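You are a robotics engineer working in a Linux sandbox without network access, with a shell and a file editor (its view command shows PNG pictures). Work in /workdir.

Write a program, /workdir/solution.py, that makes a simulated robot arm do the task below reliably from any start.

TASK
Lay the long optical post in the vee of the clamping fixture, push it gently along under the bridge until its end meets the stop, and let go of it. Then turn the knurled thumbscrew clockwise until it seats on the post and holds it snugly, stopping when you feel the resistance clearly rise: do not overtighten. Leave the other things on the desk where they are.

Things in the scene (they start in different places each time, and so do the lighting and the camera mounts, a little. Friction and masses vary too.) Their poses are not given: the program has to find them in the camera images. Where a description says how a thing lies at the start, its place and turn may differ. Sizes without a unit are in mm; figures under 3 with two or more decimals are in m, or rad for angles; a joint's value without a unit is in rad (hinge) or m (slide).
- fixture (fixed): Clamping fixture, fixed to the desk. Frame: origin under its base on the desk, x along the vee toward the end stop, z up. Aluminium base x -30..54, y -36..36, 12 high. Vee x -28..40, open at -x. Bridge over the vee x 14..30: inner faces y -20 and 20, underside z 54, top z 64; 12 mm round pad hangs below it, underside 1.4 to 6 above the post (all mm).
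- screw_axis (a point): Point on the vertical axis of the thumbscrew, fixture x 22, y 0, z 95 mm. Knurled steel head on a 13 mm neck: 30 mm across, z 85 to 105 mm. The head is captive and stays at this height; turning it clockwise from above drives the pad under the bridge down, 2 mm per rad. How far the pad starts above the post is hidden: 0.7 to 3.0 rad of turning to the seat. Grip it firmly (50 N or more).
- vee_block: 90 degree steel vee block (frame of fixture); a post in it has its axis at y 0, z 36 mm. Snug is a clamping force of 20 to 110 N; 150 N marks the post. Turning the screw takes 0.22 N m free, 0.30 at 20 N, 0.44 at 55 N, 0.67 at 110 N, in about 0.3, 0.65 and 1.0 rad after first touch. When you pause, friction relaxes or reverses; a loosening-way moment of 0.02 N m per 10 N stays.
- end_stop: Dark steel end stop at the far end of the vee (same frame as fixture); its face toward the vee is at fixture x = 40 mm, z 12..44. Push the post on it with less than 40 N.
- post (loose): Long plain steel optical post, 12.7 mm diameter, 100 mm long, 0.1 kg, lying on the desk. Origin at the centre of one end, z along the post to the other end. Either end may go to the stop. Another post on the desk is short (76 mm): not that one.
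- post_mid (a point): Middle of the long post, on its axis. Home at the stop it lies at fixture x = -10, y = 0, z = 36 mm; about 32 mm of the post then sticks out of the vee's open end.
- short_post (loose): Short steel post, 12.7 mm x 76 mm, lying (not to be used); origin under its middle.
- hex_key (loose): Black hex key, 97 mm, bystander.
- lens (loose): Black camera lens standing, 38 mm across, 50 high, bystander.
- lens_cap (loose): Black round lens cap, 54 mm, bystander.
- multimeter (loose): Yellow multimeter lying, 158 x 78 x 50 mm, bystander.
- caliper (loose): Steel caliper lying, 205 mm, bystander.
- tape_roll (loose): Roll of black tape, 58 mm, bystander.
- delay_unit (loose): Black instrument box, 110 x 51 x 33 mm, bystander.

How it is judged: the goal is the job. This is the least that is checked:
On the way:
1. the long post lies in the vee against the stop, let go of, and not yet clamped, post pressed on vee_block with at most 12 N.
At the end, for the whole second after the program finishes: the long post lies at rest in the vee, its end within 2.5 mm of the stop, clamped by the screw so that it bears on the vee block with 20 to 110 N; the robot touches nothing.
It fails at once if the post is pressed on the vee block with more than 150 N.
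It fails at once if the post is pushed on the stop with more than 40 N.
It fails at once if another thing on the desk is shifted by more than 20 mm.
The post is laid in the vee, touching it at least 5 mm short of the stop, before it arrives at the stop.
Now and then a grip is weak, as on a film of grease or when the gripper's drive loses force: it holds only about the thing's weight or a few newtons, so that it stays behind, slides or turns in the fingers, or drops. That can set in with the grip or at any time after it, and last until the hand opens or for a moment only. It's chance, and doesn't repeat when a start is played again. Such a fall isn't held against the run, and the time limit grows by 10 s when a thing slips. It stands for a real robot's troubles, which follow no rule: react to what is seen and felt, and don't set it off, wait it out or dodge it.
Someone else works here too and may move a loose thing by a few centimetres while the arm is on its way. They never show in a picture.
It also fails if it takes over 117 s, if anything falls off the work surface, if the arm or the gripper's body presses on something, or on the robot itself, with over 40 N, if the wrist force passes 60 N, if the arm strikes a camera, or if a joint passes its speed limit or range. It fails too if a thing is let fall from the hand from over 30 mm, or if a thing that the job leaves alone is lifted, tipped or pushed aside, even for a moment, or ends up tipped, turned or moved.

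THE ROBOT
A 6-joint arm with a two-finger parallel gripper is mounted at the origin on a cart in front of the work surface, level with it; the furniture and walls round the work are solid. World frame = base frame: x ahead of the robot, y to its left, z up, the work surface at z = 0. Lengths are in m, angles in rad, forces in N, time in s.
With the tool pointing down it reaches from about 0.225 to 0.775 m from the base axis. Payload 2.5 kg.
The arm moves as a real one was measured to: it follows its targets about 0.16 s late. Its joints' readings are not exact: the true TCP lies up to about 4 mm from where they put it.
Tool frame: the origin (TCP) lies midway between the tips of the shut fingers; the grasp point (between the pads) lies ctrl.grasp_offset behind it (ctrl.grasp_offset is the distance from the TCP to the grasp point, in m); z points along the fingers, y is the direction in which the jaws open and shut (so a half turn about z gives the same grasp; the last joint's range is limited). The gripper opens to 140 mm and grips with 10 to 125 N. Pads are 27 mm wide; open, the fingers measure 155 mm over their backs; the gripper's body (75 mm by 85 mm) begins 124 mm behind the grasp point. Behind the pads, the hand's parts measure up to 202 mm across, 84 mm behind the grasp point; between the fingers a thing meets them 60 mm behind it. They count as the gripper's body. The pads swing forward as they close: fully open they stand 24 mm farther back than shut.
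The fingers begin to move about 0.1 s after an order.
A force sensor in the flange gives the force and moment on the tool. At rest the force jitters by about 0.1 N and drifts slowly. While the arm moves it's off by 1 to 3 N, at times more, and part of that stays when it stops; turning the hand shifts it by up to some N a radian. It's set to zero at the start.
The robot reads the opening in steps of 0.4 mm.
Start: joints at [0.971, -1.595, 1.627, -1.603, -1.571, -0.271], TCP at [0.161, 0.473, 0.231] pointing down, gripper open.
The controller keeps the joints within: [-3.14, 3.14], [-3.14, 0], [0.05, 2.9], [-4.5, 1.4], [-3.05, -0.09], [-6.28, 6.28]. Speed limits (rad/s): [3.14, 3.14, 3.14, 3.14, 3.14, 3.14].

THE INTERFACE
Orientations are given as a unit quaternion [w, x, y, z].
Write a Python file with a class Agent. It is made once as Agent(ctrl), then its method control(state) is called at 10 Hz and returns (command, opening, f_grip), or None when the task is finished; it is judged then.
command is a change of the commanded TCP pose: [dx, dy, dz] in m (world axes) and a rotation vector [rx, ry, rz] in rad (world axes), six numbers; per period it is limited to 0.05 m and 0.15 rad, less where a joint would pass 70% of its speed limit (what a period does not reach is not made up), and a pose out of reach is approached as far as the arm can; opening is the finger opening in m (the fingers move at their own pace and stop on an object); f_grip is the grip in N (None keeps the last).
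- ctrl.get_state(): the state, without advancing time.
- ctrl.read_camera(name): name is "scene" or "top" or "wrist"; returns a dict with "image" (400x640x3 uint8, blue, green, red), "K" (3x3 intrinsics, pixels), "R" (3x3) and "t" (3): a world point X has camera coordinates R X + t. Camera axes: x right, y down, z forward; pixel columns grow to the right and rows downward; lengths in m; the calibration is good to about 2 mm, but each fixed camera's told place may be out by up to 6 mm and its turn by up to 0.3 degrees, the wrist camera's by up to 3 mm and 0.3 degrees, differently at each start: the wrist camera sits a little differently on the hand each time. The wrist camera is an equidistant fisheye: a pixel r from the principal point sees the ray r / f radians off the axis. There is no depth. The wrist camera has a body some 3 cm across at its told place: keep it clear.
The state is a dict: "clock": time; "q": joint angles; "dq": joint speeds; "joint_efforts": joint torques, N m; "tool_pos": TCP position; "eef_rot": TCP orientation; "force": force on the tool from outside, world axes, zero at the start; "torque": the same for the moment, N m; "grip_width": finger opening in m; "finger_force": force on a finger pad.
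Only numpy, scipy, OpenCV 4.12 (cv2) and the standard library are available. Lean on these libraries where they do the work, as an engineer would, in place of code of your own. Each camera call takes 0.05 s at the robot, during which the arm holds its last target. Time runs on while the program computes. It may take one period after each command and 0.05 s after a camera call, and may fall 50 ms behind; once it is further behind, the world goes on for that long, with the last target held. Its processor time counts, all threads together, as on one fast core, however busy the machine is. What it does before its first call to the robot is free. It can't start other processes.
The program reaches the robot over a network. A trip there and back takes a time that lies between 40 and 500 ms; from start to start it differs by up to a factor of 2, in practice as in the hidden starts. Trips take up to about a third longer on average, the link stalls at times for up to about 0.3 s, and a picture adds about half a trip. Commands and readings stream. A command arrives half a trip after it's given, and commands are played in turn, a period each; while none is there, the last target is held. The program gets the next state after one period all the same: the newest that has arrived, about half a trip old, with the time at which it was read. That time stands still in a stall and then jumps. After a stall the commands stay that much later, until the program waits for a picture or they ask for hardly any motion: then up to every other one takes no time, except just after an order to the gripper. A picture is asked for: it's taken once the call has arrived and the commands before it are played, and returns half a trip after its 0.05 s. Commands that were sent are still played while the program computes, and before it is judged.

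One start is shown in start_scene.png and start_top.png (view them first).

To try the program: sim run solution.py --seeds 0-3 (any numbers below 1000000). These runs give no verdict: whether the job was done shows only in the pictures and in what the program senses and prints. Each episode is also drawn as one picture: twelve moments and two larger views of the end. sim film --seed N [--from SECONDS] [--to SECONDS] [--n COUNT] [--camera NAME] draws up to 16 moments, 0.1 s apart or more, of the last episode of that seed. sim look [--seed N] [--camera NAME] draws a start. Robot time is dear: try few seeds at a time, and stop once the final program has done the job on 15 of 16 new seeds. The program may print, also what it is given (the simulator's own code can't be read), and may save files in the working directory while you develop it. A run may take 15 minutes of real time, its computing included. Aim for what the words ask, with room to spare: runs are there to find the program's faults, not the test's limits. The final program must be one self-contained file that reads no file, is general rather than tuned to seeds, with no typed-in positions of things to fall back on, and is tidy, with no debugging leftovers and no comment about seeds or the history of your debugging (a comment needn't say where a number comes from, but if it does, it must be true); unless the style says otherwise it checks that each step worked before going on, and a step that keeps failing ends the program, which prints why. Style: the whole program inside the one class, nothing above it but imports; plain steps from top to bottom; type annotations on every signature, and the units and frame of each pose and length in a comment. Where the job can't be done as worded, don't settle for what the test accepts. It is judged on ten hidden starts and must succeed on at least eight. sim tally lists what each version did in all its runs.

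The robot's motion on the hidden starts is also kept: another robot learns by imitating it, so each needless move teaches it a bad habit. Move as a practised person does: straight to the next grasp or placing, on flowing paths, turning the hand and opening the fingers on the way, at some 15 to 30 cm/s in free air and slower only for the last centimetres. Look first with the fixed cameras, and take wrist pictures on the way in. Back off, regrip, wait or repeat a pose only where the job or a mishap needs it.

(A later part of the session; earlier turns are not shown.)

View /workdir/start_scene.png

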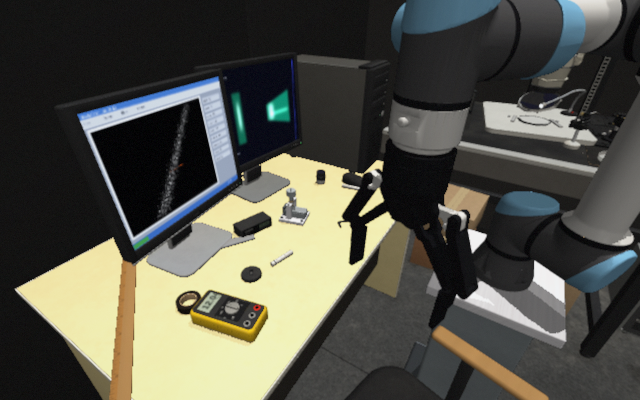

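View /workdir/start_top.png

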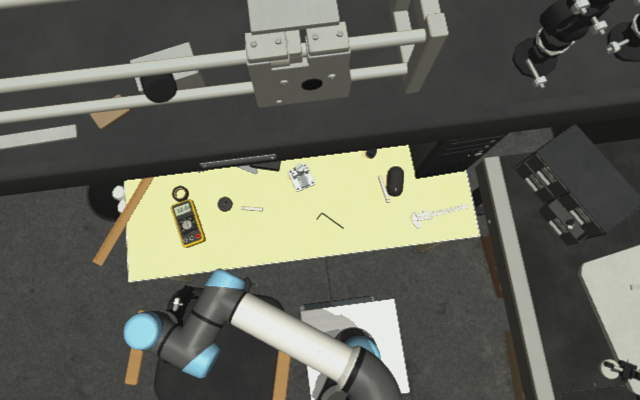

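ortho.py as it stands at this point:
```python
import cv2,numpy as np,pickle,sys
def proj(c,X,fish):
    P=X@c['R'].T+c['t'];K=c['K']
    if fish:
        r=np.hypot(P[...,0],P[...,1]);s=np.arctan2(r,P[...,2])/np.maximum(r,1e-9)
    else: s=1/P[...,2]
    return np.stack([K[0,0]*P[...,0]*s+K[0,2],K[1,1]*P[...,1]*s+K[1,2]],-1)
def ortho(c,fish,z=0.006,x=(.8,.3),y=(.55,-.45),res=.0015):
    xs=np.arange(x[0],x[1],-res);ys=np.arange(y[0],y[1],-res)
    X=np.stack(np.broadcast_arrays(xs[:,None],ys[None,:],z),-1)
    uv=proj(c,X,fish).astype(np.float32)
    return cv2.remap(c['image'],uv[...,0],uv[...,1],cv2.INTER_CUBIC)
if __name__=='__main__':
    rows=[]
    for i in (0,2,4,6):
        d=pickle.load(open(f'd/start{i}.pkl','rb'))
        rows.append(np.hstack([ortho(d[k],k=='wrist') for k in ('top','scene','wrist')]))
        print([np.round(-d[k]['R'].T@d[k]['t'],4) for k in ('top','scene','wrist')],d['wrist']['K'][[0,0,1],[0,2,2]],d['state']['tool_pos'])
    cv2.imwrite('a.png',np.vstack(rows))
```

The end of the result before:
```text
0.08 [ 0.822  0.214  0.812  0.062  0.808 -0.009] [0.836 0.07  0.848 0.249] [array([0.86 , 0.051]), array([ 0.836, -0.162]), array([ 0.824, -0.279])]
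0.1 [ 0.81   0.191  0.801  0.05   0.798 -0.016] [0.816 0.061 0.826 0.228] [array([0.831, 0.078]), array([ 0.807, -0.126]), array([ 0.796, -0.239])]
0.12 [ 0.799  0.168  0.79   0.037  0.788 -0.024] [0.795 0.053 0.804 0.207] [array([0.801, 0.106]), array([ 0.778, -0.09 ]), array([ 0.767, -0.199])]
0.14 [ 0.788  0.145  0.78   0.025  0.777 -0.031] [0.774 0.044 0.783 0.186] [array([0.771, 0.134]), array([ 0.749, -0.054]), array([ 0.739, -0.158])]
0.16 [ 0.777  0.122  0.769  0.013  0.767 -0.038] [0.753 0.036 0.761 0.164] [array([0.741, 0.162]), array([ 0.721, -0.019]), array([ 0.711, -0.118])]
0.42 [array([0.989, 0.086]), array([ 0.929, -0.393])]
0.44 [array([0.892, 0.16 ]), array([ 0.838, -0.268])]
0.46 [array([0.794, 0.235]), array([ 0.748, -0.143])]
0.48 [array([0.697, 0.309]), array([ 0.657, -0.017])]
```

```bash
cd /workdir; cat > solution.py <<'E'
from typing import Any, Generator, Optional

import cv2
import numpy as np
from scipy.ndimage import convolve1d, gaussian_filter1d
from scipy.optimize import minimize_scalar
from scipy.spatial.transform import Rotation


class Agent:
    """Lays the long post in the vee, pushes it to the stop and clamps it with the thumbscrew.

    Units are m, rad, N and N m. A pose is [x, y, z, yaw, pitch] in the world frame unless said
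    otherwise; positive pitch points the frame's x axis down. All frames have z up:
      hand     origin at the TCP, x toward the wrist camera's side (along a held post), y across the jaws
      post     origin in its middle, x along its axis, from the gripped tail to the nose
      fixture  origin under its base on the desk, x along the vee toward the stop
    """

    Command = tuple[np.ndarray, float, float]
    Motion = Generator[Command, None, None]
    Attempt = Generator[Command, None, bool]
    View = dict[str, Any]

    # Sizes, m.
    POST_LENGTH = 0.100
    POST_RADIUS = 0.00635
    BASE_LENGTH = 0.084
    BASE_WIDTH = 0.072
    BASE_HEIGHT = 0.012
    # Places in the fixture frame, m.
    BASE_MIDDLE_X = 0.012
    VEE_MOUTH_X = -0.028
    VEE_AXIS_Z = 0.036
    LAY_NOSE_X = -0.004
    STOP_X = 0.040
    SCREW_X = 0.022
    HEAD_BOTTOM_Z = 0.085
    # Places in the hand frame, m.
    PAD_EDGE_X = 0.0135
    TAIL_X = -0.011
    HELD_AXIS_Z = 0.0052
    SENSOR_Z = 0.34
    # World heights of the TCP, m.
    HOVER_Z = 0.07
    CLEAR_Z = 0.12
    # Finger openings, m, and grips, N.
    POST_OPENING = 0.028
    SCREW_OPENING = 0.048
    POST_GRIP = 18.0
    SCREW_GRIP = 60.0
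    # Hand pitch in the vee, rad: the nose rides in the groove and so stays under the screw's pad.
    NOSE_DOWN = 0.016
    # The screw: moment above free running (N m) against the turn since first touch (rad).
    SEAT_RISE = (0.0, 0.08, 0.22, 0.45)
    SEAT_TURN = (0.0, 0.30, 0.65, 1.00)
    SNUG_TURN = 0.65
    TRIES = 4

    def __init__(self, ctrl: Any) -> None:
        cv2.setNumThreads(1)
        self.ctrl = ctrl
        self.state = ctrl.get_state()
        tool_x = Rotation.from_quat(self.state["eef_rot"], scalar_first=True).apply([1, 0, 0])
        self.pose = np.r_[self.state["tool_pos"], np.arctan2(tool_x[1], tool_x[0]), 0.0]  # commanded hand pose
        self.opening = self.state["grip_width"]
        self.grip = self.POST_GRIP
        # Hand frame to wrist camera frame, as told; and the hand-frame shift (m) the fingertips show it to need.
        self.mount = self.extrinsics(ctrl.read_camera("wrist")) @ self.matrix(self.pose)
        self.mount_shift = np.zeros(3)
        self.fixture = np.zeros(5)  # fixture pose, once seen
        self.desk_z = 0.0  # world height (m) the arm reads with the shut fingertips on the desk
        self.job = self.do_job()

    def control(self, state: dict[str, Any]) -> Optional[Command]:
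        self.state = state
        try:
            return next(self.job, None)
        except RuntimeError as reason:
            print(f"Stopped: {reason}")
            return None

    # ------------------------------------------------------------------ the job

    def do_job(self) -> Motion:
        view = self.look("top")
        self.fixture = self.spot_fixture(view)
        for _ in range(self.TRIES):
            post = yield from self.search_post(view)
            if (yield from self.pick_post(post)) and (yield from self.place_post()):
                break
            view = None
        else:
            raise RuntimeError("the post could not be brought home in the vee")
        yield from self.tighten_screw()
        yield from self.move(self.offset(self.pose, z=0.05))
        if self.state["finger_force"] > 1.0:
            raise RuntimeError("the fingers still touch something")
        print("The post is at the stop and clamped snugly.")

    def search_post(self, view: Optional[View]) -> Generator[Command, None, np.ndarray]:
        """Returns the pose of the long post, from the given picture or else from fresh ones."""
        post = self.find_post(view) if view else None
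        for camera in ("wrist", "top", "scene"):
            if post is None:
                post = self.find_post(self.look(camera))
        if post is None:
            # The arm may be hiding it: draw back toward the base and look from above.
            raised = np.r_[self.pose[:2], 0.2, self.pose[3], 0.0]
            yield from self.move(raised, np.r_[0.3 * raised[:2] / np.linalg.norm(raised[:2]), raised[2:]])
            post = self.find_post(self.look("top"))
        if post is None:
            raise RuntimeError("the long post is nowhere to be seen on the desk")
        return post

    def pick_post(self, post: np.ndarray) -> Attempt:
        """Grips the post by its tail, with the fingertips just off the desk."""
        self.opening, self.grip = self.POST_OPENING, self.POST_GRIP
        grasp = self.grasp_pose(post)
        hover = self.offset(grasp, x=-0.03)
        hover[2] = self.CLEAR_Z if self.near_screw(hover) else self.HOVER_Z
        yield from self.travel(hover)

        post = self.find_post(self.look("wrist", calibrate=True), around=post)
        if post is None:
            return self.mishap("the post is no longer where it was seen")
        grasp = self.grasp_pose(post)
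        yield from self.travel(np.r_[grasp[:2], 0.055, grasp[3:]], np.r_[grasp[:2], grasp[2] + 0.004, grasp[3:]])

        # The arm's height reading is some mm out, so feel for the desk.
        start, down = self.pose[:3].copy(), np.array([0.0, 0.0, -1.0])
        while self.state["finger_force"] < 0.5 and self.pose[2] > grasp[2] - 0.009:
            yield self.step(self.pose + np.r_[self.creep(start, down, 0.0022), 0, 0])
        touch_z = self.state["tool_pos"][2]
        if self.state["finger_force"] < 0.5 or touch_z > grasp[2] + 0.005:
            yield from self.rise()
            return self.mishap("the fingertips did not meet the desk beside the post")
        self.desk_z = touch_z - grasp[2] + 0.0003
        self.pick_pose = np.r_[grasp[:2], touch_z + 0.0015, grasp[3:]]
        yield self.step(self.pick_pose)
        yield from self.close_fingers()
        if not self.holds_post():
            yield from self.open_fingers(self.POST_OPENING)
            yield from self.rise()
            return self.mishap("the fingers did not close on the post")
        return True

    def place_post(self) -> Attempt:
        """Carries the post to the vee and leaves it there against the stop."""
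        # Come in beside the fixture, where the camera sees both it and the post against the desk.
        side = np.sign(self.local(self.fixture, self.pose[:3])[1])
        beside = self.offset(self.fixture, x=self.LAY_NOSE_X - self.POST_LENGTH - self.TAIL_X,
                             y=0.061 * side - 0.006, z=self.CLEAR_Z)
        lifted = np.r_[self.pose[:2] + 0.08 * (beside[:2] - self.pose[:2]), 0.11, self.pose[3:]]
        yield from self.move(lifted, beside, carrying=True)
        if not self.holds_post():
            yield from self.rise()
            return self.mishap("the post slipped out of the fingers")

        view = self.look("wrist")
        self.fixture = self.measure_fixture(view)
        held = self.measure_held_post(view)
        if held is None:
            yield from self.put_back()
            return self.mishap("the post slid or turned in the fingers")

        felt = yield from self.lay_post(held)
        if not felt:
            if self.holds_post():
                yield from self.put_back()
            else:
                yield from self.rise()
            return self.mishap("the post was not felt to meet the vee")

        tail_x = held[0] - self.POST_LENGTH / 2  # hand frame
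        for _ in range(self.TRIES):
            yield from self.push_post(tail_x)
            pushed = self.pose.copy()
            yield from self.open_fingers(self.SCREW_OPENING)
            # On the way up to the screw, see that the post is home.
            viewpoint = self.offset(self.fixture, x=-0.038, z=self.HEAD_BOTTOM_Z + 0.003)
            yield from self.move(viewpoint)
            view = self.look("wrist", calibrate=True)
            self.fixture = self.measure_fixture(view)
            gap = self.measure_gap(view)
            if gap is None or gap > 0.018:
                yield from self.rise()
                return self.mishap("the post did not stay in the vee")
            if gap < 0.0015:
                return True
            self.mishap(f"the post is {gap * 1000:.1f} mm short of the stop")
            regrip = self.offset(self.fixture, x=self.STOP_X - gap - self.POST_LENGTH - self.TAIL_X)
            regrip[2] = pushed[2]
            yield from self.move(self.offset(regrip, z=0.02), regrip, speed=0.15)
            yield from self.close_fingers()
            tail_x = self.TAIL_X
        raise RuntimeError("the post will not go up to the stop")

    def lay_post(self, held: np.ndarray) -> Attempt:
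        """Lowers the post (pose `held` in the hand frame) until its nose rests in the vee."""
        level_z = self.desk_z + self.VEE_AXIS_Z - self.HELD_AXIS_Z  # world height of the TCP with the post flat in the vee
        laid = self.offset(self.fixture, x=self.LAY_NOSE_X - self.POST_LENGTH / 2)
        laid[3] -= held[3]
        laid = self.offset(laid, x=-held[0], y=-held[1])
        laid[2], laid[4] = level_z + 0.003, self.NOSE_DOWN
        self.tare()
        yield from self.move(laid + [0, 0, 0.04, 0, 0], laid, speed=0.2, carrying=True)

        start, down = self.pose[:3].copy(), np.array([0.0, 0.0, -1.0])
        while self.holds_post() and self.pose[2] > level_z - 0.003:
            force, moment = self.load()
            height = self.state["tool_pos"][2]
            touching = force[2] > 2.0 or np.linalg.norm(moment[:2]) > 0.12
            if touching and height < level_z + (0.003 if force[2] > 5.0 else 0.0012):
                yield self.step(np.r_[self.pose[:2], height - 0.0004, self.pose[3:]])
                return True
            yield self.step(self.pose + np.r_[self.creep(start, down, 0.0012), 0, 0])
        return False

    def push_post(self, tail_x: float) -> Motion:
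        """Slides the post along the vee until the stop is felt; tail_x is in the hand frame."""
        along = self.matrix(self.fixture)[:3, 0]
        home_x = self.STOP_X - self.POST_LENGTH - tail_x  # fixture x of the TCP with the nose at the stop
        last_x = min(home_x + 0.004, self.VEE_MOUTH_X - self.PAD_EDGE_X - 0.001)
        speed = 0.0
        while self.holds_post():
            force, moment = self.load()
            sent_x = self.local(self.fixture, self.pose[:3])[0]
            reached_x = self.local(self.fixture, self.state["tool_pos"])[0]
            if force[0] < -6.0 or reached_x > last_x - 0.0008:
                break
            # Near the stop the target never leads the arm by more than 1.6 mm, which bounds the force.
            limit_x = min(max(home_x - 0.001, reached_x + 0.0016), reached_x + 0.014, last_x)
            speed = np.clip(0.4 * (limit_x - sent_x), 0.0, min(speed + 0.0008, 0.0028))  # m per period
            # Give way to the vee's flanks (the roll moment shows the side force best) and to its floor.
            aside = np.clip(0.00003 * moment[0] / self.SENSOR_Z, -0.0001, 0.0001)
            up = np.clip(0.00003 * (force[2] - 4.0), 0.0, 0.0001)
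            yield self.step(self.offset(self.pose, y=aside) + np.r_[speed * along + [0, 0, up], 0, 0])

    def tighten_screw(self) -> Motion:
        """Turns the screw clockwise until the moment has risen as far as a snug clamp makes it."""
        head = self.offset(self.fixture, x=self.SCREW_X)
        head[2] = self.desk_z + self.HEAD_BOTTOM_Z
        yield from self.move(head, speed=0.15)
        self.grip = self.SCREW_GRIP
        self.tare()
        free: list[tuple[float, float]] = []  # (turn of the screw, moment) before it seats
        turned, seated = 0.0, 0.0  # rad: in all, and since first touch
        for _ in range(self.TRIES):
            yield from self.close_fingers()
            if not 0.02 < self.state["grip_width"] < 0.034:
                yield from self.open_fingers(self.SCREW_OPENING)
                self.mishap("the fingers did not close on the screw head")
                continue
            first_yaw = last_yaw = self.reached_yaw()
            slipped, speed = 0.0, 0.0
            while slipped < 0.15 and self.state["q"][5] < 5.6:
                yaw = self.reached_yaw()
                moment = self.load()[1][2]
                if moment < 0.12 + 0.5 * np.interp(seated, self.SEAT_TURN, self.SEAT_RISE):
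                    slipped += last_yaw - yaw
                elif first_yaw - yaw > 0.06:
                    turned += last_yaw - yaw
                    free.append((turned, moment))
                    earlier = [m for t, m in free if turned - 1.1 < t < max(turned - 0.5, 0.3)]
                    rise = moment - np.median(earlier or [moment])
                    seated = max(seated, np.interp(rise, self.SEAT_RISE, self.SEAT_TURN))
                last_yaw = yaw
                if seated > self.SNUG_TURN - 0.05:
                    yield from self.open_fingers(self.SCREW_OPENING)
                    return
                # Readings come late: the target leads them only by the turn that is still safe.
                lead = min(0.45, self.SNUG_TURN - seated + 0.04)
                speed = np.clip(lead - (yaw - self.pose[3]), 0.0, min(speed + 0.03, 0.09))  # rad per period
                # The head pulls the arm onto its axis; let the target follow.
                follow = 0.15 * (self.state["tool_pos"] - self.pose[:3])
                yield self.step(self.pose + np.r_[follow, -speed, 0.0])
            self.mishap("the fingers slipped on the screw head")
            yield from self.open_fingers(self.SCREW_OPENING)
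            if self.state["q"][5] > 4.5:
                yield from self.move(head)
                self.tare()
        raise RuntimeError("the screw was not felt to seat")

    def put_back(self) -> Motion:
        """Lays a badly held post down where it came from; a hanging one swings level as its nose meets the desk."""
        self.grip = 10.0
        above = self.offset(self.pick_pose, x=0.04)
        above[2] = self.CLEAR_Z
        yield from self.move(np.r_[self.pose[:2], self.CLEAR_Z, self.pose[3:]], above)
        yield from self.move(self.pick_pose + [0, 0, 0.003, 0, 0], speed=0.1)
        yield from self.open_fingers(self.POST_OPENING)
        yield from self.rise()

    def mishap(self, what: str) -> bool:
        print(f"{self.state['clock']:.1f} s: {what}")
        return False

    # ------------------------------------------------------------------ moving and feeling

    def step(self, pose: np.ndarray) -> Command:
        """One period's command that takes the target to the given hand pose."""
        if np.linalg.norm(self.state["force"]) > 50.0:
            raise RuntimeError("the hand is pressing on something hard")
        turn = Rotation.from_matrix(self.matrix(pose)[:3, :3] @ self.matrix(self.pose)[:3, :3].T)
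        command = np.r_[pose[:3] - self.pose[:3], turn.as_rotvec()]
        self.pose = pose.copy()
        return command, self.opening, self.grip

    def move(self, *poses: np.ndarray, speed: float = 0.28, carrying: bool = False) -> Motion:
        """Flows through hand poses at `speed` (m/s), rounding the corners; brakes if a carried post is lost."""
        corners = np.array([self.pose, *poses])
        legs = np.linalg.norm(np.diff(corners, axis=0) * [1, 1, 1, 0.2, 0.2], axis=1)  # a rad counts as 0.2 m
        distance = np.r_[0.0, np.cumsum(legs + 1e-9)]
        marks = np.linspace(0.0, distance[-1], int(distance[-1] / (0.1 * speed)) + 2)
        path = np.column_stack([np.interp(marks, distance, column) for column in corners.T])
        path = convolve1d(np.pad(path, ((1, 2), (0, 0)), "edge"), np.array([1, 2, 2, 2, 1]) / 8, axis=0, mode="nearest")
        for pose in path:
            if carrying and not self.holds_post():
                yield self.step((self.pose + pose) / 2)
                return
            yield self.step(pose)

    def travel(self, *poses: np.ndarray) -> Motion:
        """Like move, but goes over the screw if the straight way to the first pose comes near it."""
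        line = np.linspace(self.pose, poses[0], 20)
        if any(pose[2] < self.CLEAR_Z - 0.005 and self.near_screw(pose) for pose in line):
            overhead = [np.r_[pose[:2], max(pose[2], self.CLEAR_Z + 0.005), pose[3:]] for pose in (self.pose, poses[0])]
            poses = (*overhead, *poses)
        yield from self.move(*poses)

    def near_screw(self, pose: np.ndarray) -> bool:
        """Whether the hand at this pose, if low, could reach the screw or the bridge."""
        x, y, _ = self.local(pose, self.offset(self.fixture, x=self.SCREW_X)[:3])
        return abs(x) < 0.07 and abs(y) < 0.10

    def rise(self) -> Motion:
        yield from self.move(np.r_[self.pose[:2], self.CLEAR_Z, self.pose[3], 0.0])

    def creep(self, start: np.ndarray, direction: np.ndarray, lead: float) -> np.ndarray:
        """A slow world step (m) that keeps the target within `lead` (m) of the arm, which bounds a contact's force."""
        sent = (self.pose[:3] - start) @ direction
        reached = max((self.state["tool_pos"] - start) @ direction, 0.0)
        return direction * np.clip(reached + lead - sent, 0.00002, lead / 4)

    def close_fingers(self) -> Motion:
        self.opening = 0.0
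        widths = [self.state["grip_width"]]
        while len(widths) < 25 and not (widths[-1] < widths[0] - 0.004 and widths[-2] - widths[-1] < 0.001
                                        and self.state["finger_force"] > 0.5):
            yield self.step(self.pose)
            widths.append(self.state["grip_width"])

    def open_fingers(self, opening: float) -> Motion:
        self.opening = opening
        for _ in range(25):
            yield self.step(self.pose)
            if self.state["grip_width"] > opening - 0.008:
                return
        raise RuntimeError("the fingers do not open")

    def holds_post(self) -> bool:
        return 0.008 < self.state["grip_width"] < 0.015

    def reached_yaw(self) -> float:
        """The hand's measured yaw (world, rad), on the same turn as the commanded one."""
        tool_x = Rotation.from_quat(self.state["eef_rot"], scalar_first=True).apply([1, 0, 0])
        return self.wrap(np.arctan2(tool_x[1], tool_x[0]), self.pose[3])

    def tare(self) -> None:
        state = self.ctrl.get_state()
        self.zero = np.array([state["force"], state["torque"]])

    def load(self) -> np.ndarray:
        """Force and moment on the tool since the last tare, along the fixture's axes."""
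        return (np.array([self.state["force"], self.state["torque"]]) - self.zero) @ self.matrix(self.fixture)[:3, :3]

    # ------------------------------------------------------------------ finding things

    def spot_fixture(self, view: View, around: Optional[np.ndarray] = None) -> np.ndarray:
        """Rough fixture pose, from the open-ended half of its base, which faces the robot and is always in sight."""
        yaws = np.arange(-0.8, 0.81, 0.08) if around is None else around[3] + np.arange(-0.24, 0.25, 0.06)
        half = self.search_boxes(view, around, 0.07, self.BASE_HEIGHT, 0.044, self.BASE_WIDTH, yaws, (1.0, 0.0), 1)[0]
        return self.offset(np.r_[half[:2], 0.0, half[3], 0.0], x=self.BASE_MIDDLE_X - (self.BASE_LENGTH - 0.044) / 2)

    def measure_fixture(self, view: View) -> np.ndarray:
        """Fixture pose from the outline of its base in a wrist picture."""
        base = self.offset(self.spot_fixture(view, self.fixture), x=self.BASE_MIDDLE_X, z=self.desk_z + self.BASE_HEIGHT)
        base, length, width = self.fit_box(view, base, self.BASE_LENGTH, self.BASE_WIDTH, (0.0, -0.004), (0.0, -0.004))
        if abs(length - self.BASE_LENGTH) > 0.003 or abs(width - self.BASE_WIDTH) > 0.003:
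            raise RuntimeError("the fixture's outline is not clear in the wrist picture")
        # Its apparent size corrects its distance from the camera.
        scale = (self.BASE_LENGTH + self.BASE_WIDTH) / (length + width)
        base[:3] = view["eye"] + scale * (base[:3] - view["eye"])
        return self.offset(base, x=-self.BASE_MIDDLE_X, z=-self.BASE_HEIGHT)

    def find_post(self, view: View, around: Optional[np.ndarray] = None) -> Optional[np.ndarray]:
        """Pose of the long post on the desk, its tail at the better end to grip; None if it is not seen."""
        radius = self.POST_RADIUS
        yaws = np.arange(0.0, np.pi, np.pi / 30)
        for box in self.search_boxes(view, around, 0.13, radius, self.POST_LENGTH, 2 * radius, yaws, (0.5, 0.5), 4):
            post, length, width = self.fit_box(view, box, self.POST_LENGTH, 2 * radius, (radius, -radius / 2), (0.0, 0.0))
            if abs(length - self.POST_LENGTH) < 0.008 and abs(width - 2 * radius) < 0.005:
                ends = [np.r_[post[:3], self.wrap(post[3] + turn, self.fixture[3]), 0.0] for turn in (0.0, np.pi)]
                return ends[int(np.argmin([self.grasp_cost(view, end) for end in ends]))]
        return None

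    def grasp_pose(self, post: np.ndarray) -> np.ndarray:
        """Hand pose with the pads beside the post's tail and the fingertips on the desk."""
        grasp = self.offset(post, x=-self.POST_LENGTH / 2 - self.TAIL_X)
        grasp[2] = self.PAD_EDGE_X * abs(np.sin(post[4]))
        return grasp

    def grasp_cost(self, view: View, post: np.ndarray) -> float:
        """The turning (rad) that a grip on the tail needs, plus penalties for things in the hand's way."""
        grasp = self.grasp_pose(post)
        x, y = np.meshgrid(np.linspace(-0.018, 0.018, 10), np.r_[-0.028:-0.013:6j, 0.013:0.028:6j])
        pixels = self.project(view, self.world(grasp, np.dstack([x, y, np.full_like(x, 0.008)])))
        metal, light = self.sample(view["metal"], pixels), self.sample(view["light"], pixels)
        cluttered = ((np.abs(metal) > 0.5 * light) | (light < 0.25)) & (pixels[..., 1] < view["hand_row"])
        turning = abs(post[3] - self.pose[3]) + abs(post[3] - self.fixture[3])
        return turning + 60.0 * max(cluttered.mean() - 0.02, 0.0) + 4.0 * self.near_screw(grasp)

    def measure_held_post(self, view: View) -> Optional[np.ndarray]:
        """Pose of the post in the hand frame; None if it hangs down or has slid too far."""
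        radius = self.POST_RADIUS
        x = np.arange(-0.06, 0.125, 0.0005)
        ridge = np.column_stack([x, np.zeros_like(x), np.full_like(x, self.HELD_AXIS_Z + radius)])
        metal = self.sample(view["metal"], self.project(view, self.world(view["hand"], ridge))[None])[0]
        bare = x[gaussian_filter1d(metal, 3.0) < 0.15]
        tail_x, nose_x = max(bare[bare < 0.004], default=x[0]), min(bare[bare > 0.004], default=x[-1])
        if not (-0.025 < tail_x < -0.003 and abs(nose_x - tail_x - self.POST_LENGTH) < 0.006):
            return None
        guess = self.offset(view["hand"], x=(tail_x + nose_x) / 2, z=self.HELD_AXIS_Z)
        post, length, _ = self.fit_box(view, guess, nose_x - tail_x, 2 * radius, (radius, radius), (0.0, 0.0))
        middle = self.offset(post, x=(self.POST_LENGTH - length) / 2)
        return np.r_[self.local(view["hand"], middle[:3]), post[3] - view["hand"][3], 0.0]

    def measure_gap(self, view: View) -> Optional[float]:
        """Distance (m) of the post from the stop, read off its tail; None if no tail sticks out of the vee."""
        middle_gap = 0.011
        tail = self.offset(self.fixture, x=self.STOP_X - self.POST_LENGTH - middle_gap, z=self.VEE_AXIS_Z + self.POST_RADIUS)
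        beyond, strength = self.find_edge(view, "metal", tail, [0, -0.002, 0], [0, 0.002, 0], [-1, 0, 0], 0.016)
        return middle_gap + beyond if strength > 0.05 else None

    def calibrate_mount(self, view: View) -> None:
        """Shifts the wrist camera on the hand so that the open fingertips appear where they are."""
        half = self.opening / 2
        tips = self.offset(view["hand"], z=0.1 * (1.0 - np.sqrt(1.0 - (half / 0.1) ** 2)))  # open pads stand farther back
        inner = np.array([self.find_edge(view, "light", tips, [-0.006, side * half, 0], [0.006, side * half, 0],
                                         [0, side, 0], 0.008) for side in (1, -1)])
        if inner[:, 1].min() < 0.05 or abs(inner[:, 0].sum()) > 0.002:
            return
        shift_y = (inner[0, 0] - inner[1, 0]) / 2
        front = np.array([self.find_edge(view, "light", tips, [self.PAD_EDGE_X, shift_y + side * (half + 0.002), 0],
                                         [self.PAD_EDGE_X, shift_y + side * (half + 0.004), 0], [-1, 0, 0], 0.008)
                          for side in (1, -1)])
        if front[:, 1].min() > 0.05 and np.ptp(front[:, 0]) < 0.001:
            self.mount_shift = self.mount_shift + [-front[:, 0].mean(), shift_y, 0.0]

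    # ------------------------------------------------------------------ pictures

    def look(self, camera: str, calibrate: bool = False) -> View:
        """Takes a picture. Its "metal" channel is 0 on the yellow desk, lit or shaded, and near 1 on lit steel."""
        picture = self.ctrl.read_camera(camera)
        blue, green, red = cv2.split(picture["image"].astype(np.float32))
        light = (green + red) / 2
        desk = (light > 50) & (blue < 0.9 * light) & (np.abs(red - green) < 0.2 * light)
        if desk.sum() < 1000:
            raise RuntimeError(f"the {camera} camera does not see the desk")
        desk &= light >= np.median(light[desk])
        tint, level = float(np.median(blue[desk] / light[desk])), float(np.median(light[desk]))
        view = {"metal": (blue - tint * light) / ((1 - tint) * level), "light": light / level, "K": picture["K"],
                "fisheye": camera == "wrist", "to_camera": self.extrinsics(picture), "hand_row": np.inf}
        if camera == "wrist":
            hand = np.linalg.inv(view["to_camera"]) @ self.mount  # hand frame to world, when the picture was taken
            view["hand"] = np.r_[hand[:3, 3], np.arctan2(hand[1, 0], hand[0, 0]), -np.arcsin(hand[2, 0])]
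            view["to_camera"] = self.mount @ self.matrix(np.r_[self.mount_shift, 0, 0]) @ np.linalg.inv(hand)
        view["eye"] = np.linalg.inv(view["to_camera"])[:3, 3]  # world place of the camera
        if calibrate:
            self.calibrate_mount(view)
            view["to_camera"] = self.mount @ self.matrix(np.r_[self.mount_shift, 0, 0]) @ np.linalg.inv(hand)
            view["eye"] = np.linalg.inv(view["to_camera"])[:3, 3]
        if camera == "wrist":
            view["hand_row"] = self.project(view, self.offset(view["hand"], x=self.PAD_EDGE_X + 0.002)[:3])[1]
        return view

    def search_boxes(self, view: View, around: Optional[np.ndarray], reach: float, z: float, length: float,
                     width: float, yaws: np.ndarray, end_weights: tuple[float, float], count: int) -> list[np.ndarray]:
        """Poses of the best matches of a metal rectangle (m) with bare desk round it, at world height z.

        Searches within `reach` (m) of a pose, or else all the desk that the arm can work on.
        """
        cell, rim = 0.002, 0.007  # m
        low, high = ([0.3, -0.55], [0.78, 0.55]) if around is None else (around[:2] - reach, around[:2] + reach)
        x, y = np.meshgrid(np.arange(low[0], high[0], cell), np.arange(low[1], high[1], cell), indexing="ij")
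        metal = np.clip(self.sample(view["metal"], self.project(view, np.dstack([x, y, np.full_like(x, z)]))), 0.0, 0.7)
        size = int(np.hypot(length / 2 + rim, width / 2 + rim) / cell) + 2
        dx, dy = np.mgrid[-size:size + 1, -size:size + 1] * cell
        scores = []
        for yaw in yaws:
            u, v = dx * np.cos(yaw) + dy * np.sin(yaw), dy * np.cos(yaw) - dx * np.sin(yaw)
            past_end, past_side = np.abs(u) - length / 2, np.abs(v) - width / 2
            ends = (past_side < 0) & (past_end > 0) & (past_end < rim)
            parts = ((past_end < 0) & (past_side < 0), (past_end < 0) & (past_side > 0) & (past_side < rim),
                     ends & (u < 0), ends & (u > 0))
            weights = (1.0, -1.0, -0.5 * end_weights[0], -0.5 * end_weights[1])
            kernel = sum(weight * part / part.sum() for weight, part in zip(weights, parts))
            scores.append(cv2.filter2D(metal, -1, kernel.astype(np.float32), borderType=cv2.BORDER_REPLICATE))
        best, best_yaw = np.max(scores, axis=0), yaws[np.argmax(scores, axis=0)]
        boxes = []
        for _ in range(count):
            at = np.unravel_index(np.argmax(best), best.shape)
            boxes.append(np.array([x[at], y[at], z, best_yaw[at], 0.0]))
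            best[np.hypot(x - x[at], y - y[at]) < 0.03] = -np.inf
        return boxes

    def fit_box(self, view: View, box: np.ndarray, length: float, width: float, end_z: tuple[float, float],
                side_z: tuple[float, float]) -> tuple[np.ndarray, float, float]:
        """Fits a rectangle to a metal outline; returns its pose, length and width (m; zero if an edge is missing).

        end_z and side_z are the outline's heights in the box's frame (m), seen from within an edge and from beyond it.
        """
        def edges(pose: np.ndarray, axis: int) -> np.ndarray:
            half, span, heights = ((length / 2, 0.4 * width, end_z), (width / 2, 0.45 * length, side_z))[axis]
            eye, (outward, along) = self.local(pose, view["eye"]), np.eye(3)[[axis, 1 - axis]]
            found = []
            for sign in (1, -1):
                middle = sign * half * outward + [0, 0, heights[int(sign * eye[axis] > half)]]
                found.append(self.find_edge(view, "metal", pose, middle - span * along, middle + span * along,
                                            sign * outward, 0.006 if axis else 0.009))
            return np.array(found)

        def blur(turn: float) -> float:
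            return -edges(box + [0, 0, 0, turn, 0], 1)[:, 1].sum()

        box = box + [0, 0, 0, minimize_scalar(blur, bounds=(-0.1, 0.1), method="bounded", options={"xatol": 5e-4}).x, 0]
        sides = edges(box, 1)
        box = self.offset(box, y=(sides[0, 0] - sides[1, 0]) / 2)
        ends = edges(box, 0)
        box = self.offset(box, x=(ends[0, 0] - ends[1, 0]) / 2)
        if min(sides[:, 1].min(), ends[:, 1].min()) < 0.04:
            return box, 0.0, 0.0
        return box, length + ends[:, 0].sum(), width + sides[:, 0].sum()

    def find_edge(self, view: View, channel: str, frame: np.ndarray, first: Any, last: Any, outward: Any,
                  reach: float) -> tuple[float, float]:
        """Finds where a channel falls to its floor across the line from `first` to `last` (m, in `frame`).

        Returns the edge's distance outward of the line (m) and its steepness (per pixel).
        """
        pace = np.linalg.norm(view["eye"] - frame[:3]) / view["K"][0, 0] / 4  # m in a quarter pixel
        offsets = np.arange(-reach - 6 * pace, reach + 6 * pace, pace)
        points = np.linspace(first, last, 24)[:, None] + offsets[:, None] * np.asarray(outward)
        profile = gaussian_filter1d(self.sample(view[channel], self.project(view, self.world(frame, points))).mean(0), 1.5)
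        fall = -4 * np.gradient(profile)
        # The capped profile ignores the edges of shadows; the whole one then places the edge without bias.
        at = 6 + np.argmin(np.gradient(np.minimum(profile, max(profile.min(), 0.0) + 0.3))[6:-6])
        at = int(np.clip(at - 6 + np.argmax(fall[at - 6:at + 4]), 6, len(fall) - 7))
        weights = np.maximum(fall[at - 6:at + 7] - 0.5 * fall[at], 1e-9)
        return float(np.average(offsets[at - 6:at + 7], weights=weights)), float(fall[at])

    @staticmethod
    def project(view: View, points: np.ndarray) -> np.ndarray:
        """Pixels (column, row) of world points (m)."""
        seen = points @ view["to_camera"][:3, :3].T + view["to_camera"][:3, 3]
        off_axis = np.hypot(seen[..., :1], seen[..., 1:2]) + 1e-12
        scale = np.arctan2(off_axis, seen[..., 2:]) / off_axis if view["fisheye"] else 1 / np.maximum(seen[..., 2:], 1e-3)
        return seen[..., :2] * scale * np.diag(view["K"])[:2] + view["K"][:2, 2]

    @staticmethod
    def sample(channel: np.ndarray, pixels: np.ndarray) -> np.ndarray:
        return cv2.remap(channel, pixels.astype(np.float32), None, cv2.INTER_LINEAR)

    # ------------------------------------------------------------------ frames

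    @staticmethod
    def extrinsics(picture: dict[str, Any]) -> np.ndarray:
        """4x4 transform from the world to the camera frame."""
        return np.vstack([np.column_stack([picture["R"], picture["t"]]), [0, 0, 0, 1]])

    @staticmethod
    def matrix(pose: np.ndarray) -> np.ndarray:
        """4x4 transform from a pose's frame to the world."""
        transform = np.eye(4)
        transform[:3, :3], transform[:3, 3] = Rotation.from_euler("ZY", pose[3:]).as_matrix(), pose[:3]
        return transform

    def world(self, frame: np.ndarray, points: Any) -> np.ndarray:
        """World places of points (m) given in a pose's frame."""
        return np.asarray(points) @ self.matrix(frame)[:3, :3].T + frame[:3]

    def local(self, frame: np.ndarray, point: np.ndarray) -> np.ndarray:
        """Place of a world point (m) in a pose's frame."""
        return (point - frame[:3]) @ self.matrix(frame)[:3, :3]

    def offset(self, pose: np.ndarray, x: float = 0.0, y: float = 0.0, z: float = 0.0) -> np.ndarray:
        """The pose shifted along its own axes (m)."""
        return np.r_[self.world(pose, [x, y, z]), pose[3:]]

    @staticmethod
    def wrap(angle: float, near: float) -> float:
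        """The same direction as `angle`, within half a turn of `near` (rad)."""
        return near + (angle - near + np.pi) % (2 * np.pi) - np.pi
E
cat > off.py <<'E'
import pickle,numpy as np,cv2,time,importlib,solution
np.set_printoptions(precision=4,suppress=True,linewidth=200)
class Fake:
    def __init__(s,d): s.d=d
    def get_state(s): return s.d['state']
    def read_camera(s,n): return s.d[n]
def agent(i=0):
    f=Fake(pickle.load(open(f'd/start{i}.pkl','rb')));return solution.Agent(f),f
if __name__=='__main__':
  for i in range(8):
    a,f=agent(i);t=time.process_time();v=a.look('top');a.fixture=a.spot_fixture(v);p=a.find_post(v)
    print(i,a.fixture,p,round(time.process_time()-t,3),a.find_post(a.look('scene')),a.find_post(a.look('wrist')))
  log,P=pickle.load(open('d/ex.pkl','rb'));log,Q=pickle.load(open('d/ex2.pkl','rb'))
  a,f=agent(0);v=a.look('top');a.fixture=a.spot_fixture(v);p=a.find_post(v);a.desk_z=-.003
  for n,c,o in [('P0',P[0],.045),('P1',P[1],.045),('P2',P[2],.045),('Q0',Q[0],.034),('Q1',Q[1],.034)]:
    f.d['wrist']=c;a.opening=o;a.mount_shift=np.zeros(3);t=time.process_time();v=a.look('wrist',True);print(n,a.mount_shift*1e3,a.find_post(v,p),time.process_time()-t)
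  for n,c in [('P3',P[3]),('P4',P[4]),('P5',P[5]),('P6',P[6]),('Q3',Q[3]),('Q4',Q[4]),('Q6',Q[6]),('Q7',Q[7])]:
    f.d['wrist']=c;t=time.process_time();v=a.look('wrist')
    try: a.fixture=a.measure_fixture(v);print(n,a.fixture,time.process_time()-t)
    except RuntimeError as e:print(n,e)
  print(a.measure_gap(v))
  f.d['wrist']=Q[2];print(a.measure_held_post(a.look('wrist')))
E
python3 off.py
```

```text
0 [ 0.5524 -0.0695  0.     -0.32    0.    ] None 0.411 [0.5611 0.341  0.0063 1.4155 0.    ] [0.5592 0.3489 0.0063 1.4465 0.    ]
1 [0.4704 0.1275 0.     0.32   0.    ] None 0.397 [0.4423 0.353  0.0063 0.2507 0.    ] [0.4358 0.3542 0.0063 0.2669 0.    ]
2 [ 0.694   0.4573  0.     -0.72    0.    ] None 0.375 None None
3 [0.43   0.0394 0.     0.08   0.    ] [0.4182 0.2746 0.0063 2.196  0.    ] 0.329 [0.42   0.2814 0.0063 2.1999 0.    ] [0.4153 0.2849 0.0063 2.2016 0.    ]
4 [ 0.6322  0.0399  0.     -0.24    0.    ] [ 0.497   0.1913  0.0063 -0.2673  0.    ] 0.34 [ 0.5048  0.188   0.0063 -0.2756  0.    ] [ 0.5012  0.1999  0.0063 -0.2599  0.    ]
5 [0.5122 0.1361 0.     0.24   0.    ] [0.4895 0.346  0.0063 0.0238 0.    ] 0.337 [0.4965 0.3462 0.0063 0.0321 0.    ] [0.4874 0.354  0.0063 0.0351 0.    ]
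6 [ 0.4386  0.1311  0.     -0.4     0.    ] [0.5215 0.2272 0.0063 1.3379 0.    ] 0.329 [0.5268 0.2265 0.0063 1.3381 0.    ] [0.5184 0.2334 0.0063 1.3504 0.    ]
7 [ 0.5141 -0.0247  0.     -0.16    0.    ] [0.5699 0.2891 0.0063 0.2886 0.    ] 0.327 [0.5606 0.2899 0.0063 0.2766 0.    ] [0.5627 0.2936 0.0063 0.2911 0.    ]
P0 [-1.1047 -0.5041  0.    ] [0.5638 0.3441 0.0063 1.435  0.    ] 0.19216166999999995
P1 [-1.1154 -0.5083  0.    ] [0.5639 0.344  0.0063 1.4361 0.    ] 0.18828763000000048
P2 [-1.1394 -0.5024  0.    ] [0.5639 0.344  0.0063 1.435  0.    ] 0.1915148999999996
Q0 [0. 0. 0.] [0.5639 0.3438 0.0063 1.4339 0.    ] 0.19097220000000004
Q1 [-1.184  -0.7321  0.    ] [0.5637 0.3449 0.0063 1.435  0.    ] 0.1891452900000008
P3 the fixture's outline is not clear in the wrist picture
P4 the fixture's outline is not clear in the wrist picture
P5 the fixture's outline is not clear in the wrist picture
P6 the fixture's outline is not clear in the wrist picture
Q3 the fixture's outline is not clear in the wrist picture
Q4 the fixture's outline is not clear in the wrist picture
Q6 the fixture's outline is not clear in the wrist picture
Q7 the fixture's outline is not clear in the wrist picture
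None
[ 0.0398 -0.      0.0052 -0.0004  0.    ]
```

```bash
cd /workdir; python3 - <<'E'
s=open('solution.py').read()
s=s.replace("x=self.BASE_MIDDLE_X - (self.BASE_LENGTH - 0.044) / 2)","x=(self.BASE_LENGTH - 0.044) / 2 - self.BASE_MIDDLE_X)")
s=s.replace('''        transform = np.eye(4)
        transform[:3, :3], transform[:3, 3] = Rotation.from_euler("ZY", pose[3:]).as_matrix(), pose[:3]
''','''        transform = np.eye(4)
        transform[:3, :3], transform[:3, 3] = Rotation.from_euler("ZY", pose[3:]).as_matrix(), pose[:3]
''')
open('solution.py','w').write(s)
E
cat > t.py <<'E'
from off import *
import cProfile
for i in range(3):
    a,f=agent(i);v=a.look('top');r=.00635
    for b in a.search_boxes(v,None,.13,r,.1,2*r,np.arange(0,np.pi,np.pi/30),(.5,.5),4):
        print(i,b,a.fit_box(v,b,.1,2*r,(r,-r/2),(0,0)))
    print(a.search_boxes(v,None,.07,.012,.044,.072,np.arange(-.8,.81,.08),(1,0),3))
cProfile.run('a.find_post(v,b)',sort='tottime')
E
python3 t.py | head -40; python3 off.py | tail -10
```

```text
0 [ 0.572  -0.108   0.0063  2.7227  0.    ] (array([ 0.5682, -0.1103,  0.0063,  2.8035,  0.    ]), np.float64(0.08279434170550924), np.float64(0.008466417811450506))
0 [0.316  0.394  0.0063 1.0472 0.    ] (array([0.3114, 0.3886, 0.0063, 1.0041, 0.    ]), 0.0, 0.0)
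0 [ 0.584  -0.052   0.0063  2.8274  0.    ] (array([ 0.587 , -0.0552,  0.0063,  2.7968,  0.    ]), np.float64(0.08390883258282798), np.float64(0.02114435910198621))
0 [0.306  0.456  0.0063 2.3038 0.    ] (array([0.3024, 0.4574, 0.0063, 2.3564, 0.    ]), 0.0, 0.0)
[array([ 0.56 , -0.072,  0.012, -0.32 ,  0.   ]), array([ 0.552, -0.102,  0.012,  0.64 ,  0.   ]), array([ 0.432, -0.298,  0.012,  0.8  ,  0.   ])]
1 [0.304  0.406  0.0063 1.1519 0.    ] (array([0.2983, 0.3993, 0.0063, 1.0536, 0.    ]), 0.0, 0.0)
1 [0.506  0.11   0.0063 0.3142 0.    ] (array([0.5055, 0.1049, 0.0063, 0.3143, 0.    ]), 0.0, 0.0)
1 [0.478  0.158  0.0063 0.3142 0.    ] (array([0.4776, 0.1593, 0.0063, 0.3175, 0.    ]), 0.0, 0.0)
1 [0.316  0.434  0.0063 1.1519 0.    ] (array([0.316 , 0.4302, 0.0063, 1.054 , 0.    ]), 0.0, 0.0)
[array([0.478, 0.13 , 0.012, 0.32 , 0.   ]), array([ 0.658, -0.188,  0.012, -0.   ,  0.   ]), array([ 0.66 , -0.158,  0.012, -0.   ,  0.   ])]
2 [0.318  0.398  0.0063 1.0472 0.    ] (array([0.3183, 0.3998, 0.0063, 1.013 , 0.    ]), 0.0, 0.0)
2 [0.684  0.082  0.0063 2.9322 0.    ] (array([0.6832, 0.0811, 0.0063, 2.8567, 0.    ]), 0.0, 0.0)
2 [0.678  0.296  0.0063 1.0472 0.    ] (array([0.6769, 0.2926, 0.0063, 1.0393, 0.    ]), np.float64(0.08722391509638447), np.float64(0.017965672190732515))
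2 [0.312  0.464  0.0063 2.3038 0.    ] (array([0.3114, 0.4629, 0.0063, 2.3668, 0.    ]), 0.0, 0.0)
[array([ 0.7  ,  0.452,  0.012, -0.72 ,  0.   ]), array([ 0.652,  0.062,  0.012, -0.32 ,  0.   ]), array([0.698, 0.422, 0.012, 0.8  , 0.   ])]
         17823 function calls in 0.070 seconds

   Ordered by: internal time

   ncalls  tottime  percall  cumtime  percall filename:lineno(function)
       30    0.037    0.001    0.037    0.001 {filter2D}
       85    0.004    0.000    0.004    0.000 solution.py:563(project)
       82    0.003    0.000    0.021    0.000 solution.py:546(find_edge)
        1    0.002    0.002    0.045    0.045 solution.py:488(search_boxes)
      740    0.002    0.000    0.002    0.000 {method 'reduce' of 'numpy.ufunc' objects}
      137    0.002    0.000    0.003    0.000 solution.py:582(matrix)
      164    0.002    0.000    0.003    0.000 _function_base_impl.py:994(gradient)
       87    0.002    0.000    0.002    0.000 {method 'argmax' of 'numpy.ndarray' objects}
       94    0.001    0.000    0.003    0.000 solution.py:589(world)
       88    0.001    0.000    0.002    0.000 function_base.py:26(linspace)
       41    0.001    0.000    0.023    0.001 solution.py:524(edges)
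      150    0.001    0.000    0.001    0.000 solution.py:508(<genexpr>)
       87    0.001    0.000    0.001    0.000 {remap}
        3    0.001    0.000    0.021    0.007 _optimize.py:2289(_minimize_scalar_bounded)
       82    0.001    0.000    0.001    0.000 _function_base_impl.py:434(average)
       84    0.000    0.000    0.001    0.000 _methods.py:117(_mean)
       82    0.000    0.000    0.001    0.000 _filters.py:656(_gaussian_kernel1d)
       83    0.000    0.000    0.001    0.000 _methods.py:98(_clip)
      178    0.000    0.000    0.001    0.000 _twodim_base_impl.py:176(eye)
       82    0.000    0.000    0.001    0.000 _filters.py:555(correlate1d)
P3 [ 0.5645 -0.0724 -0.0057 -0.3318  0.    ] 0.02073146999999942
P4 the fixture's outline is not clear in the wrist picture
P5 the fixture's outline is not clear in the wrist picture
P6 the fixture's outline is not clear in the wrist picture
Q3 the fixture's outline is not clear in the wrist picture
Q4 the fixture's outline is not clear in the wrist picture
Q6 [ 0.5621 -0.0728 -0.0005 -0.293   0.    ] 0.022907500000000525
Q7 [ 0.5638 -0.0724 -0.0061 -0.3249  0.    ] 0.024805869999999786
0.00437438668090736
[ 0.0398 -0.      0.0052 -0.0004  0.    ]
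```

```bash
cd /workdir; python3 - <<'E'
s=open('solution.py').read()
a=s.index("    def search_boxes");b=s.index("    def fit_box")
s=s[:a]+'''    def search_boxes(self, view: View, around: Optional[np.ndarray], reach: float, z: float, length: float,
                     width: float, yaws: np.ndarray, open_ended: bool = False) -> list[np.ndarray]:
        """Poses of the best matches, best first, of a metal rectangle (m) at world height z with bare desk round it.

        Searches within `reach` (m) of a pose, or else all the desk that the arm can work on.
        An open-ended rectangle may go on past its +x end.
        """
        cell, rim = (0.003, 3) if around is None else (0.002, 4)  # m, cells
        middle, half = (np.array([0.54, 0.0]), [0.24, 0.55]) if around is None else (around[:2], [reach, reach])
        x, y = np.meshgrid(*(np.arange(-h, h, cell) + m for m, h in zip(middle, half)))
        metal = np.clip(self.sample(view["metal"], self.project(view, np.dstack([x, y, np.full_like(x, z)]))), 0.0, 0.7)
        size = int(np.hypot(*metal.shape))
        long, wide = int(length / cell / 2), int(width / cell / 2 - 0.5)  # half sizes, cells
        matches = []
        for yaw in yaws:
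            turn = self.matrix(np.array([0, 0, 0, yaw, 0]))[:2, :2]
            to_map = np.column_stack([turn, np.array(half) / cell - turn @ [size / 2, size / 2]])
            turned = cv2.warpAffine(metal, to_map, (size, size), flags=cv2.INTER_LINEAR | cv2.WARP_INVERSE_MAP,
                                    borderValue=0.2)
            side, end = cv2.blur(turned, (2 * long + 1, 3)), cv2.blur(turned, (3, 2 * wide + 1))
            rims = [np.roll(side, wide + rim, 0), np.roll(side, -wide - rim, 0), np.roll(end, long + rim, 1)]
            rims += [] if open_ended else [np.roll(end, -long - rim, 1)]
            score = cv2.blur(turned, (2 * long + 1, 2 * wide + 1)) - 0.5 * sum(rims) - 0.5 * np.max(rims, axis=0)
            for _ in range(3):
                _, best, _, at = cv2.minMaxLoc(score)
                matches.append((-best, *(middle - half + cell * to_map @ [*at, 1]), z, yaw, 0.0))
                cv2.circle(score, at, int(0.04 / cell), -9.0, -1)
        boxes: list[np.ndarray] = []
        for box in np.array(sorted(matches))[:, 1:]:
            if all(np.linalg.norm(box[:2] - other[:2]) > 0.025 for other in boxes):
                boxes.append(box)
        return boxes[:4]

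'''+s[b:]
s=s.replace("yaws, (1.0, 0.0), 1)[0]","yaws, True)[0]").replace("yaws, (0.5, 0.5), 4)","yaws)")
open('solution.py','w').write(s)
E
python3 off.py; cat > t.py <<'E'
from off import *
log,P=pickle.load(open('d/ex.pkl','rb'))
a,f=agent(0);f.d['wrist']=P[6];v=a.look('wrist');a.fixture=np.array([.5645,-.0724,0,-.33,0])
o=a.find_edge
def fe(*k):
    r=o(*k);print(k[2],k[5],np.round(r,4));return r
a.find_edge=fe
print(a.spot_fixture(v,a.fixture));a.measure_fixture(v)
E
python3 t.py 2>&1 | tail -32
```

```text
0 [ 0.5705 -0.0765  0.     -0.32    0.    ] [0.5705 0.3423 0.0063 1.4143 0.    ] 0.141 [0.5611 0.341  0.0063 1.4224 0.    ] [0.5593 0.3489 0.0063 1.4475 0.    ]
1 [0.4862 0.1307 0.     0.32   0.    ] None 0.133 [0.4423 0.353  0.0063 0.2525 0.    ] [0.4358 0.3541 0.0063 0.265  0.    ]
2 [ 0.7056  0.4452  0.     -0.64    0.    ] [0.4131 0.1644 0.0063 0.7293 0.    ] 0.117 [ 0.3982  0.1732  0.0063 -2.5188  0.    ] None
3 [0.4484 0.0408 0.     0.08   0.    ] [0.4182 0.2746 0.0063 2.1957 0.    ] 0.112 [0.4201 0.2814 0.0063 2.2002 0.    ] [0.4153 0.2849 0.0063 2.1984 0.    ]
4 [ 0.649   0.0366  0.     -0.32    0.    ] [ 0.4971  0.1913  0.0063 -0.2725  0.    ] 0.113 [ 0.5048  0.1879  0.0063 -0.2696  0.    ] [ 0.5011  0.1999  0.0063 -0.2563  0.    ]
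5 [0.5298 0.142  0.     0.32   0.    ] [0.4895 0.346  0.0063 0.0217 0.    ] 0.128 [0.4965 0.3461 0.0063 0.0267 0.    ] [0.4873 0.354  0.0063 0.037  0.    ]
6 [ 0.4546  0.1241  0.     -0.4     0.    ] [0.5214 0.2272 0.0063 1.3393 0.    ] 0.11 [0.5268 0.2265 0.0063 1.3372 0.    ] [0.5184 0.2334 0.0063 1.3498 0.    ]
7 [ 0.5319 -0.0289  0.     -0.24    0.    ] [0.5699 0.289  0.0063 0.2886 0.    ] 0.112 [0.5606 0.2898 0.0063 0.2749 0.    ] [0.5627 0.2936 0.0063 0.2935 0.    ]
P0 [-1.1047 -0.5041  0.    ] [0.5638 0.3441 0.0063 1.4358 0.    ] 0.032795700000000316
P1 [-1.1154 -0.5083  0.    ] [0.5639 0.344  0.0063 1.4361 0.    ] 0.031999260000000085
P2 [-1.1394 -0.5024  0.    ] [0.5639 0.344  0.0063 1.4356 0.    ] 0.03839547000000021
Q0 [0. 0. 0.] [0.5639 0.3438 0.0063 1.4344 0.    ] 0.039399759999999784
Q1 [-1.184  -0.7321  0.    ] [0.5637 0.3449 0.0063 1.4347 0.    ] 0.03622735999999982
P3 [ 0.5645 -0.0724 -0.0058 -0.3317  0.    ] 0.016057200000000105
P4 the fixture's outline is not clear in the wrist picture
P5 the fixture's outline is not clear in the wrist picture
P6 the fixture's outline is not clear in the wrist picture
Q3 the fixture's outline is not clear in the wrist picture
Q4 the fixture's outline is not clear in the wrist picture
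Q6 [ 0.5623 -0.0729 -0.0003 -0.291   0.    ] 0.0199524900000001
Q7 [ 0.5638 -0.0723 -0.006  -0.3264  0.    ] 0.015614290000000253
0.0043186785776934185
[ 0.0398 -0.      0.0052 -0.0004  0.    ]
[ 0.5752 -0.0782  0.012  -0.3064  0.    ] [-0. -1. -0.] [-0.0016  0.2326]
[ 0.5752 -0.0782  0.012  -0.2772  0.    ] [0. 1. 0.] [0.0008 0.2231]
[ 0.5752 -0.0782  0.012  -0.2772  0.    ] [-0. -1. -0.] [-0.0021  0.1519]
[ 0.5752 -0.0782  0.012  -0.3204  0.    ] [0. 1. 0.] [0.0002 0.2595]
[ 0.5752 -0.0782  0.012  -0.3204  0.    ] [-0. -1. -0.] [-0.0016  0.2632]
[ 0.5752 -0.0782  0.012  -0.324   0.    ] [0. 1. 0.] [0.0002 0.2582]
[ 0.5752 -0.0782  0.012  -0.324   0.    ] [-0. -1. -0.] [-0.0015  0.2672]
[ 0.5752 -0.0782  0.012  -0.3263  0.    ] [0. 1. 0.] [0.0002 0.2578]
[ 0.5752 -0.0782  0.012  -0.3263  0.    ] [-0. -1. -0.] [-0.0015  0.2688]
[ 0.5752 -0.0782  0.012  -0.3367  0.    ] [0. 1. 0.] [0.0001 0.2448]
[ 0.5752 -0.0782  0.012  -0.3367  0.    ] [-0. -1. -0.] [-0.0015  0.2645]
[ 0.5752 -0.0782  0.012  -0.3326  0.    ] [0. 1. 0.] [0.0001 0.2506]
[ 0.5752 -0.0782  0.012  -0.3326  0.    ] [-0. -1. -0.] [-0.0015  0.2675]
[ 0.5752 -0.0782  0.012  -0.3287  0.    ] [0. 1. 0.] [0.0001 0.255 ]
[ 0.5752 -0.0782  0.012  -0.3287  0.    ] [-0. -1. -0.] [-0.0015  0.2692]
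[ 0.5752 -0.0782  0.012  -0.3259  0.    ] [0. 1. 0.] [0.0002 0.2576]
[ 0.5752 -0.0782  0.012  -0.3259  0.    ] [-0. -1. -0.] [-0.0015  0.2685]
[ 0.5752 -0.0782  0.012  -0.3272  0.    ] [0. 1. 0.] [0.0001 0.2573]
[ 0.5752 -0.0782  0.012  -0.3272  0.    ] [-0. -1. -0.] [-0.0015  0.2685]
[ 0.5752 -0.0782  0.012  -0.3265  0.    ] [0. 1. 0.] [0.0001 0.2578]
[ 0.5752 -0.0782  0.012  -0.3265  0.    ] [-0. -1. -0.] [-0.0015  0.2687]
[ 0.5752 -0.0782  0.012  -0.3263  0.    ] [0. 1. 0.] [0.0002 0.2578]
[ 0.5752 -0.0782  0.012  -0.3263  0.    ] [-0. -1. -0.] [-0.0015  0.2688]
[ 0.5755 -0.0774  0.012  -0.3263  0.    ] [1. 0. 0.] [0.0026 0.0681]
[ 0.5755 -0.0774  0.012  -0.3263  0.    ] [-1. -0. -0.] [0.0013 0.2714]
Traceback (most recent call last):
  File "/workdir/t.py", line 8, in <module>
    print(a.spot_fixture(v,a.fixture));a.measure_fixture(v)
                                       ~~~~~~~~~~~~~~~~~^^^
  File "/workdir/solution.py", line 391, in measure_fixture
    raise RuntimeError("the fixture's outline is not clear in the wrist picture")
RuntimeError: the fixture's outline is not clear in the wrist picture
```

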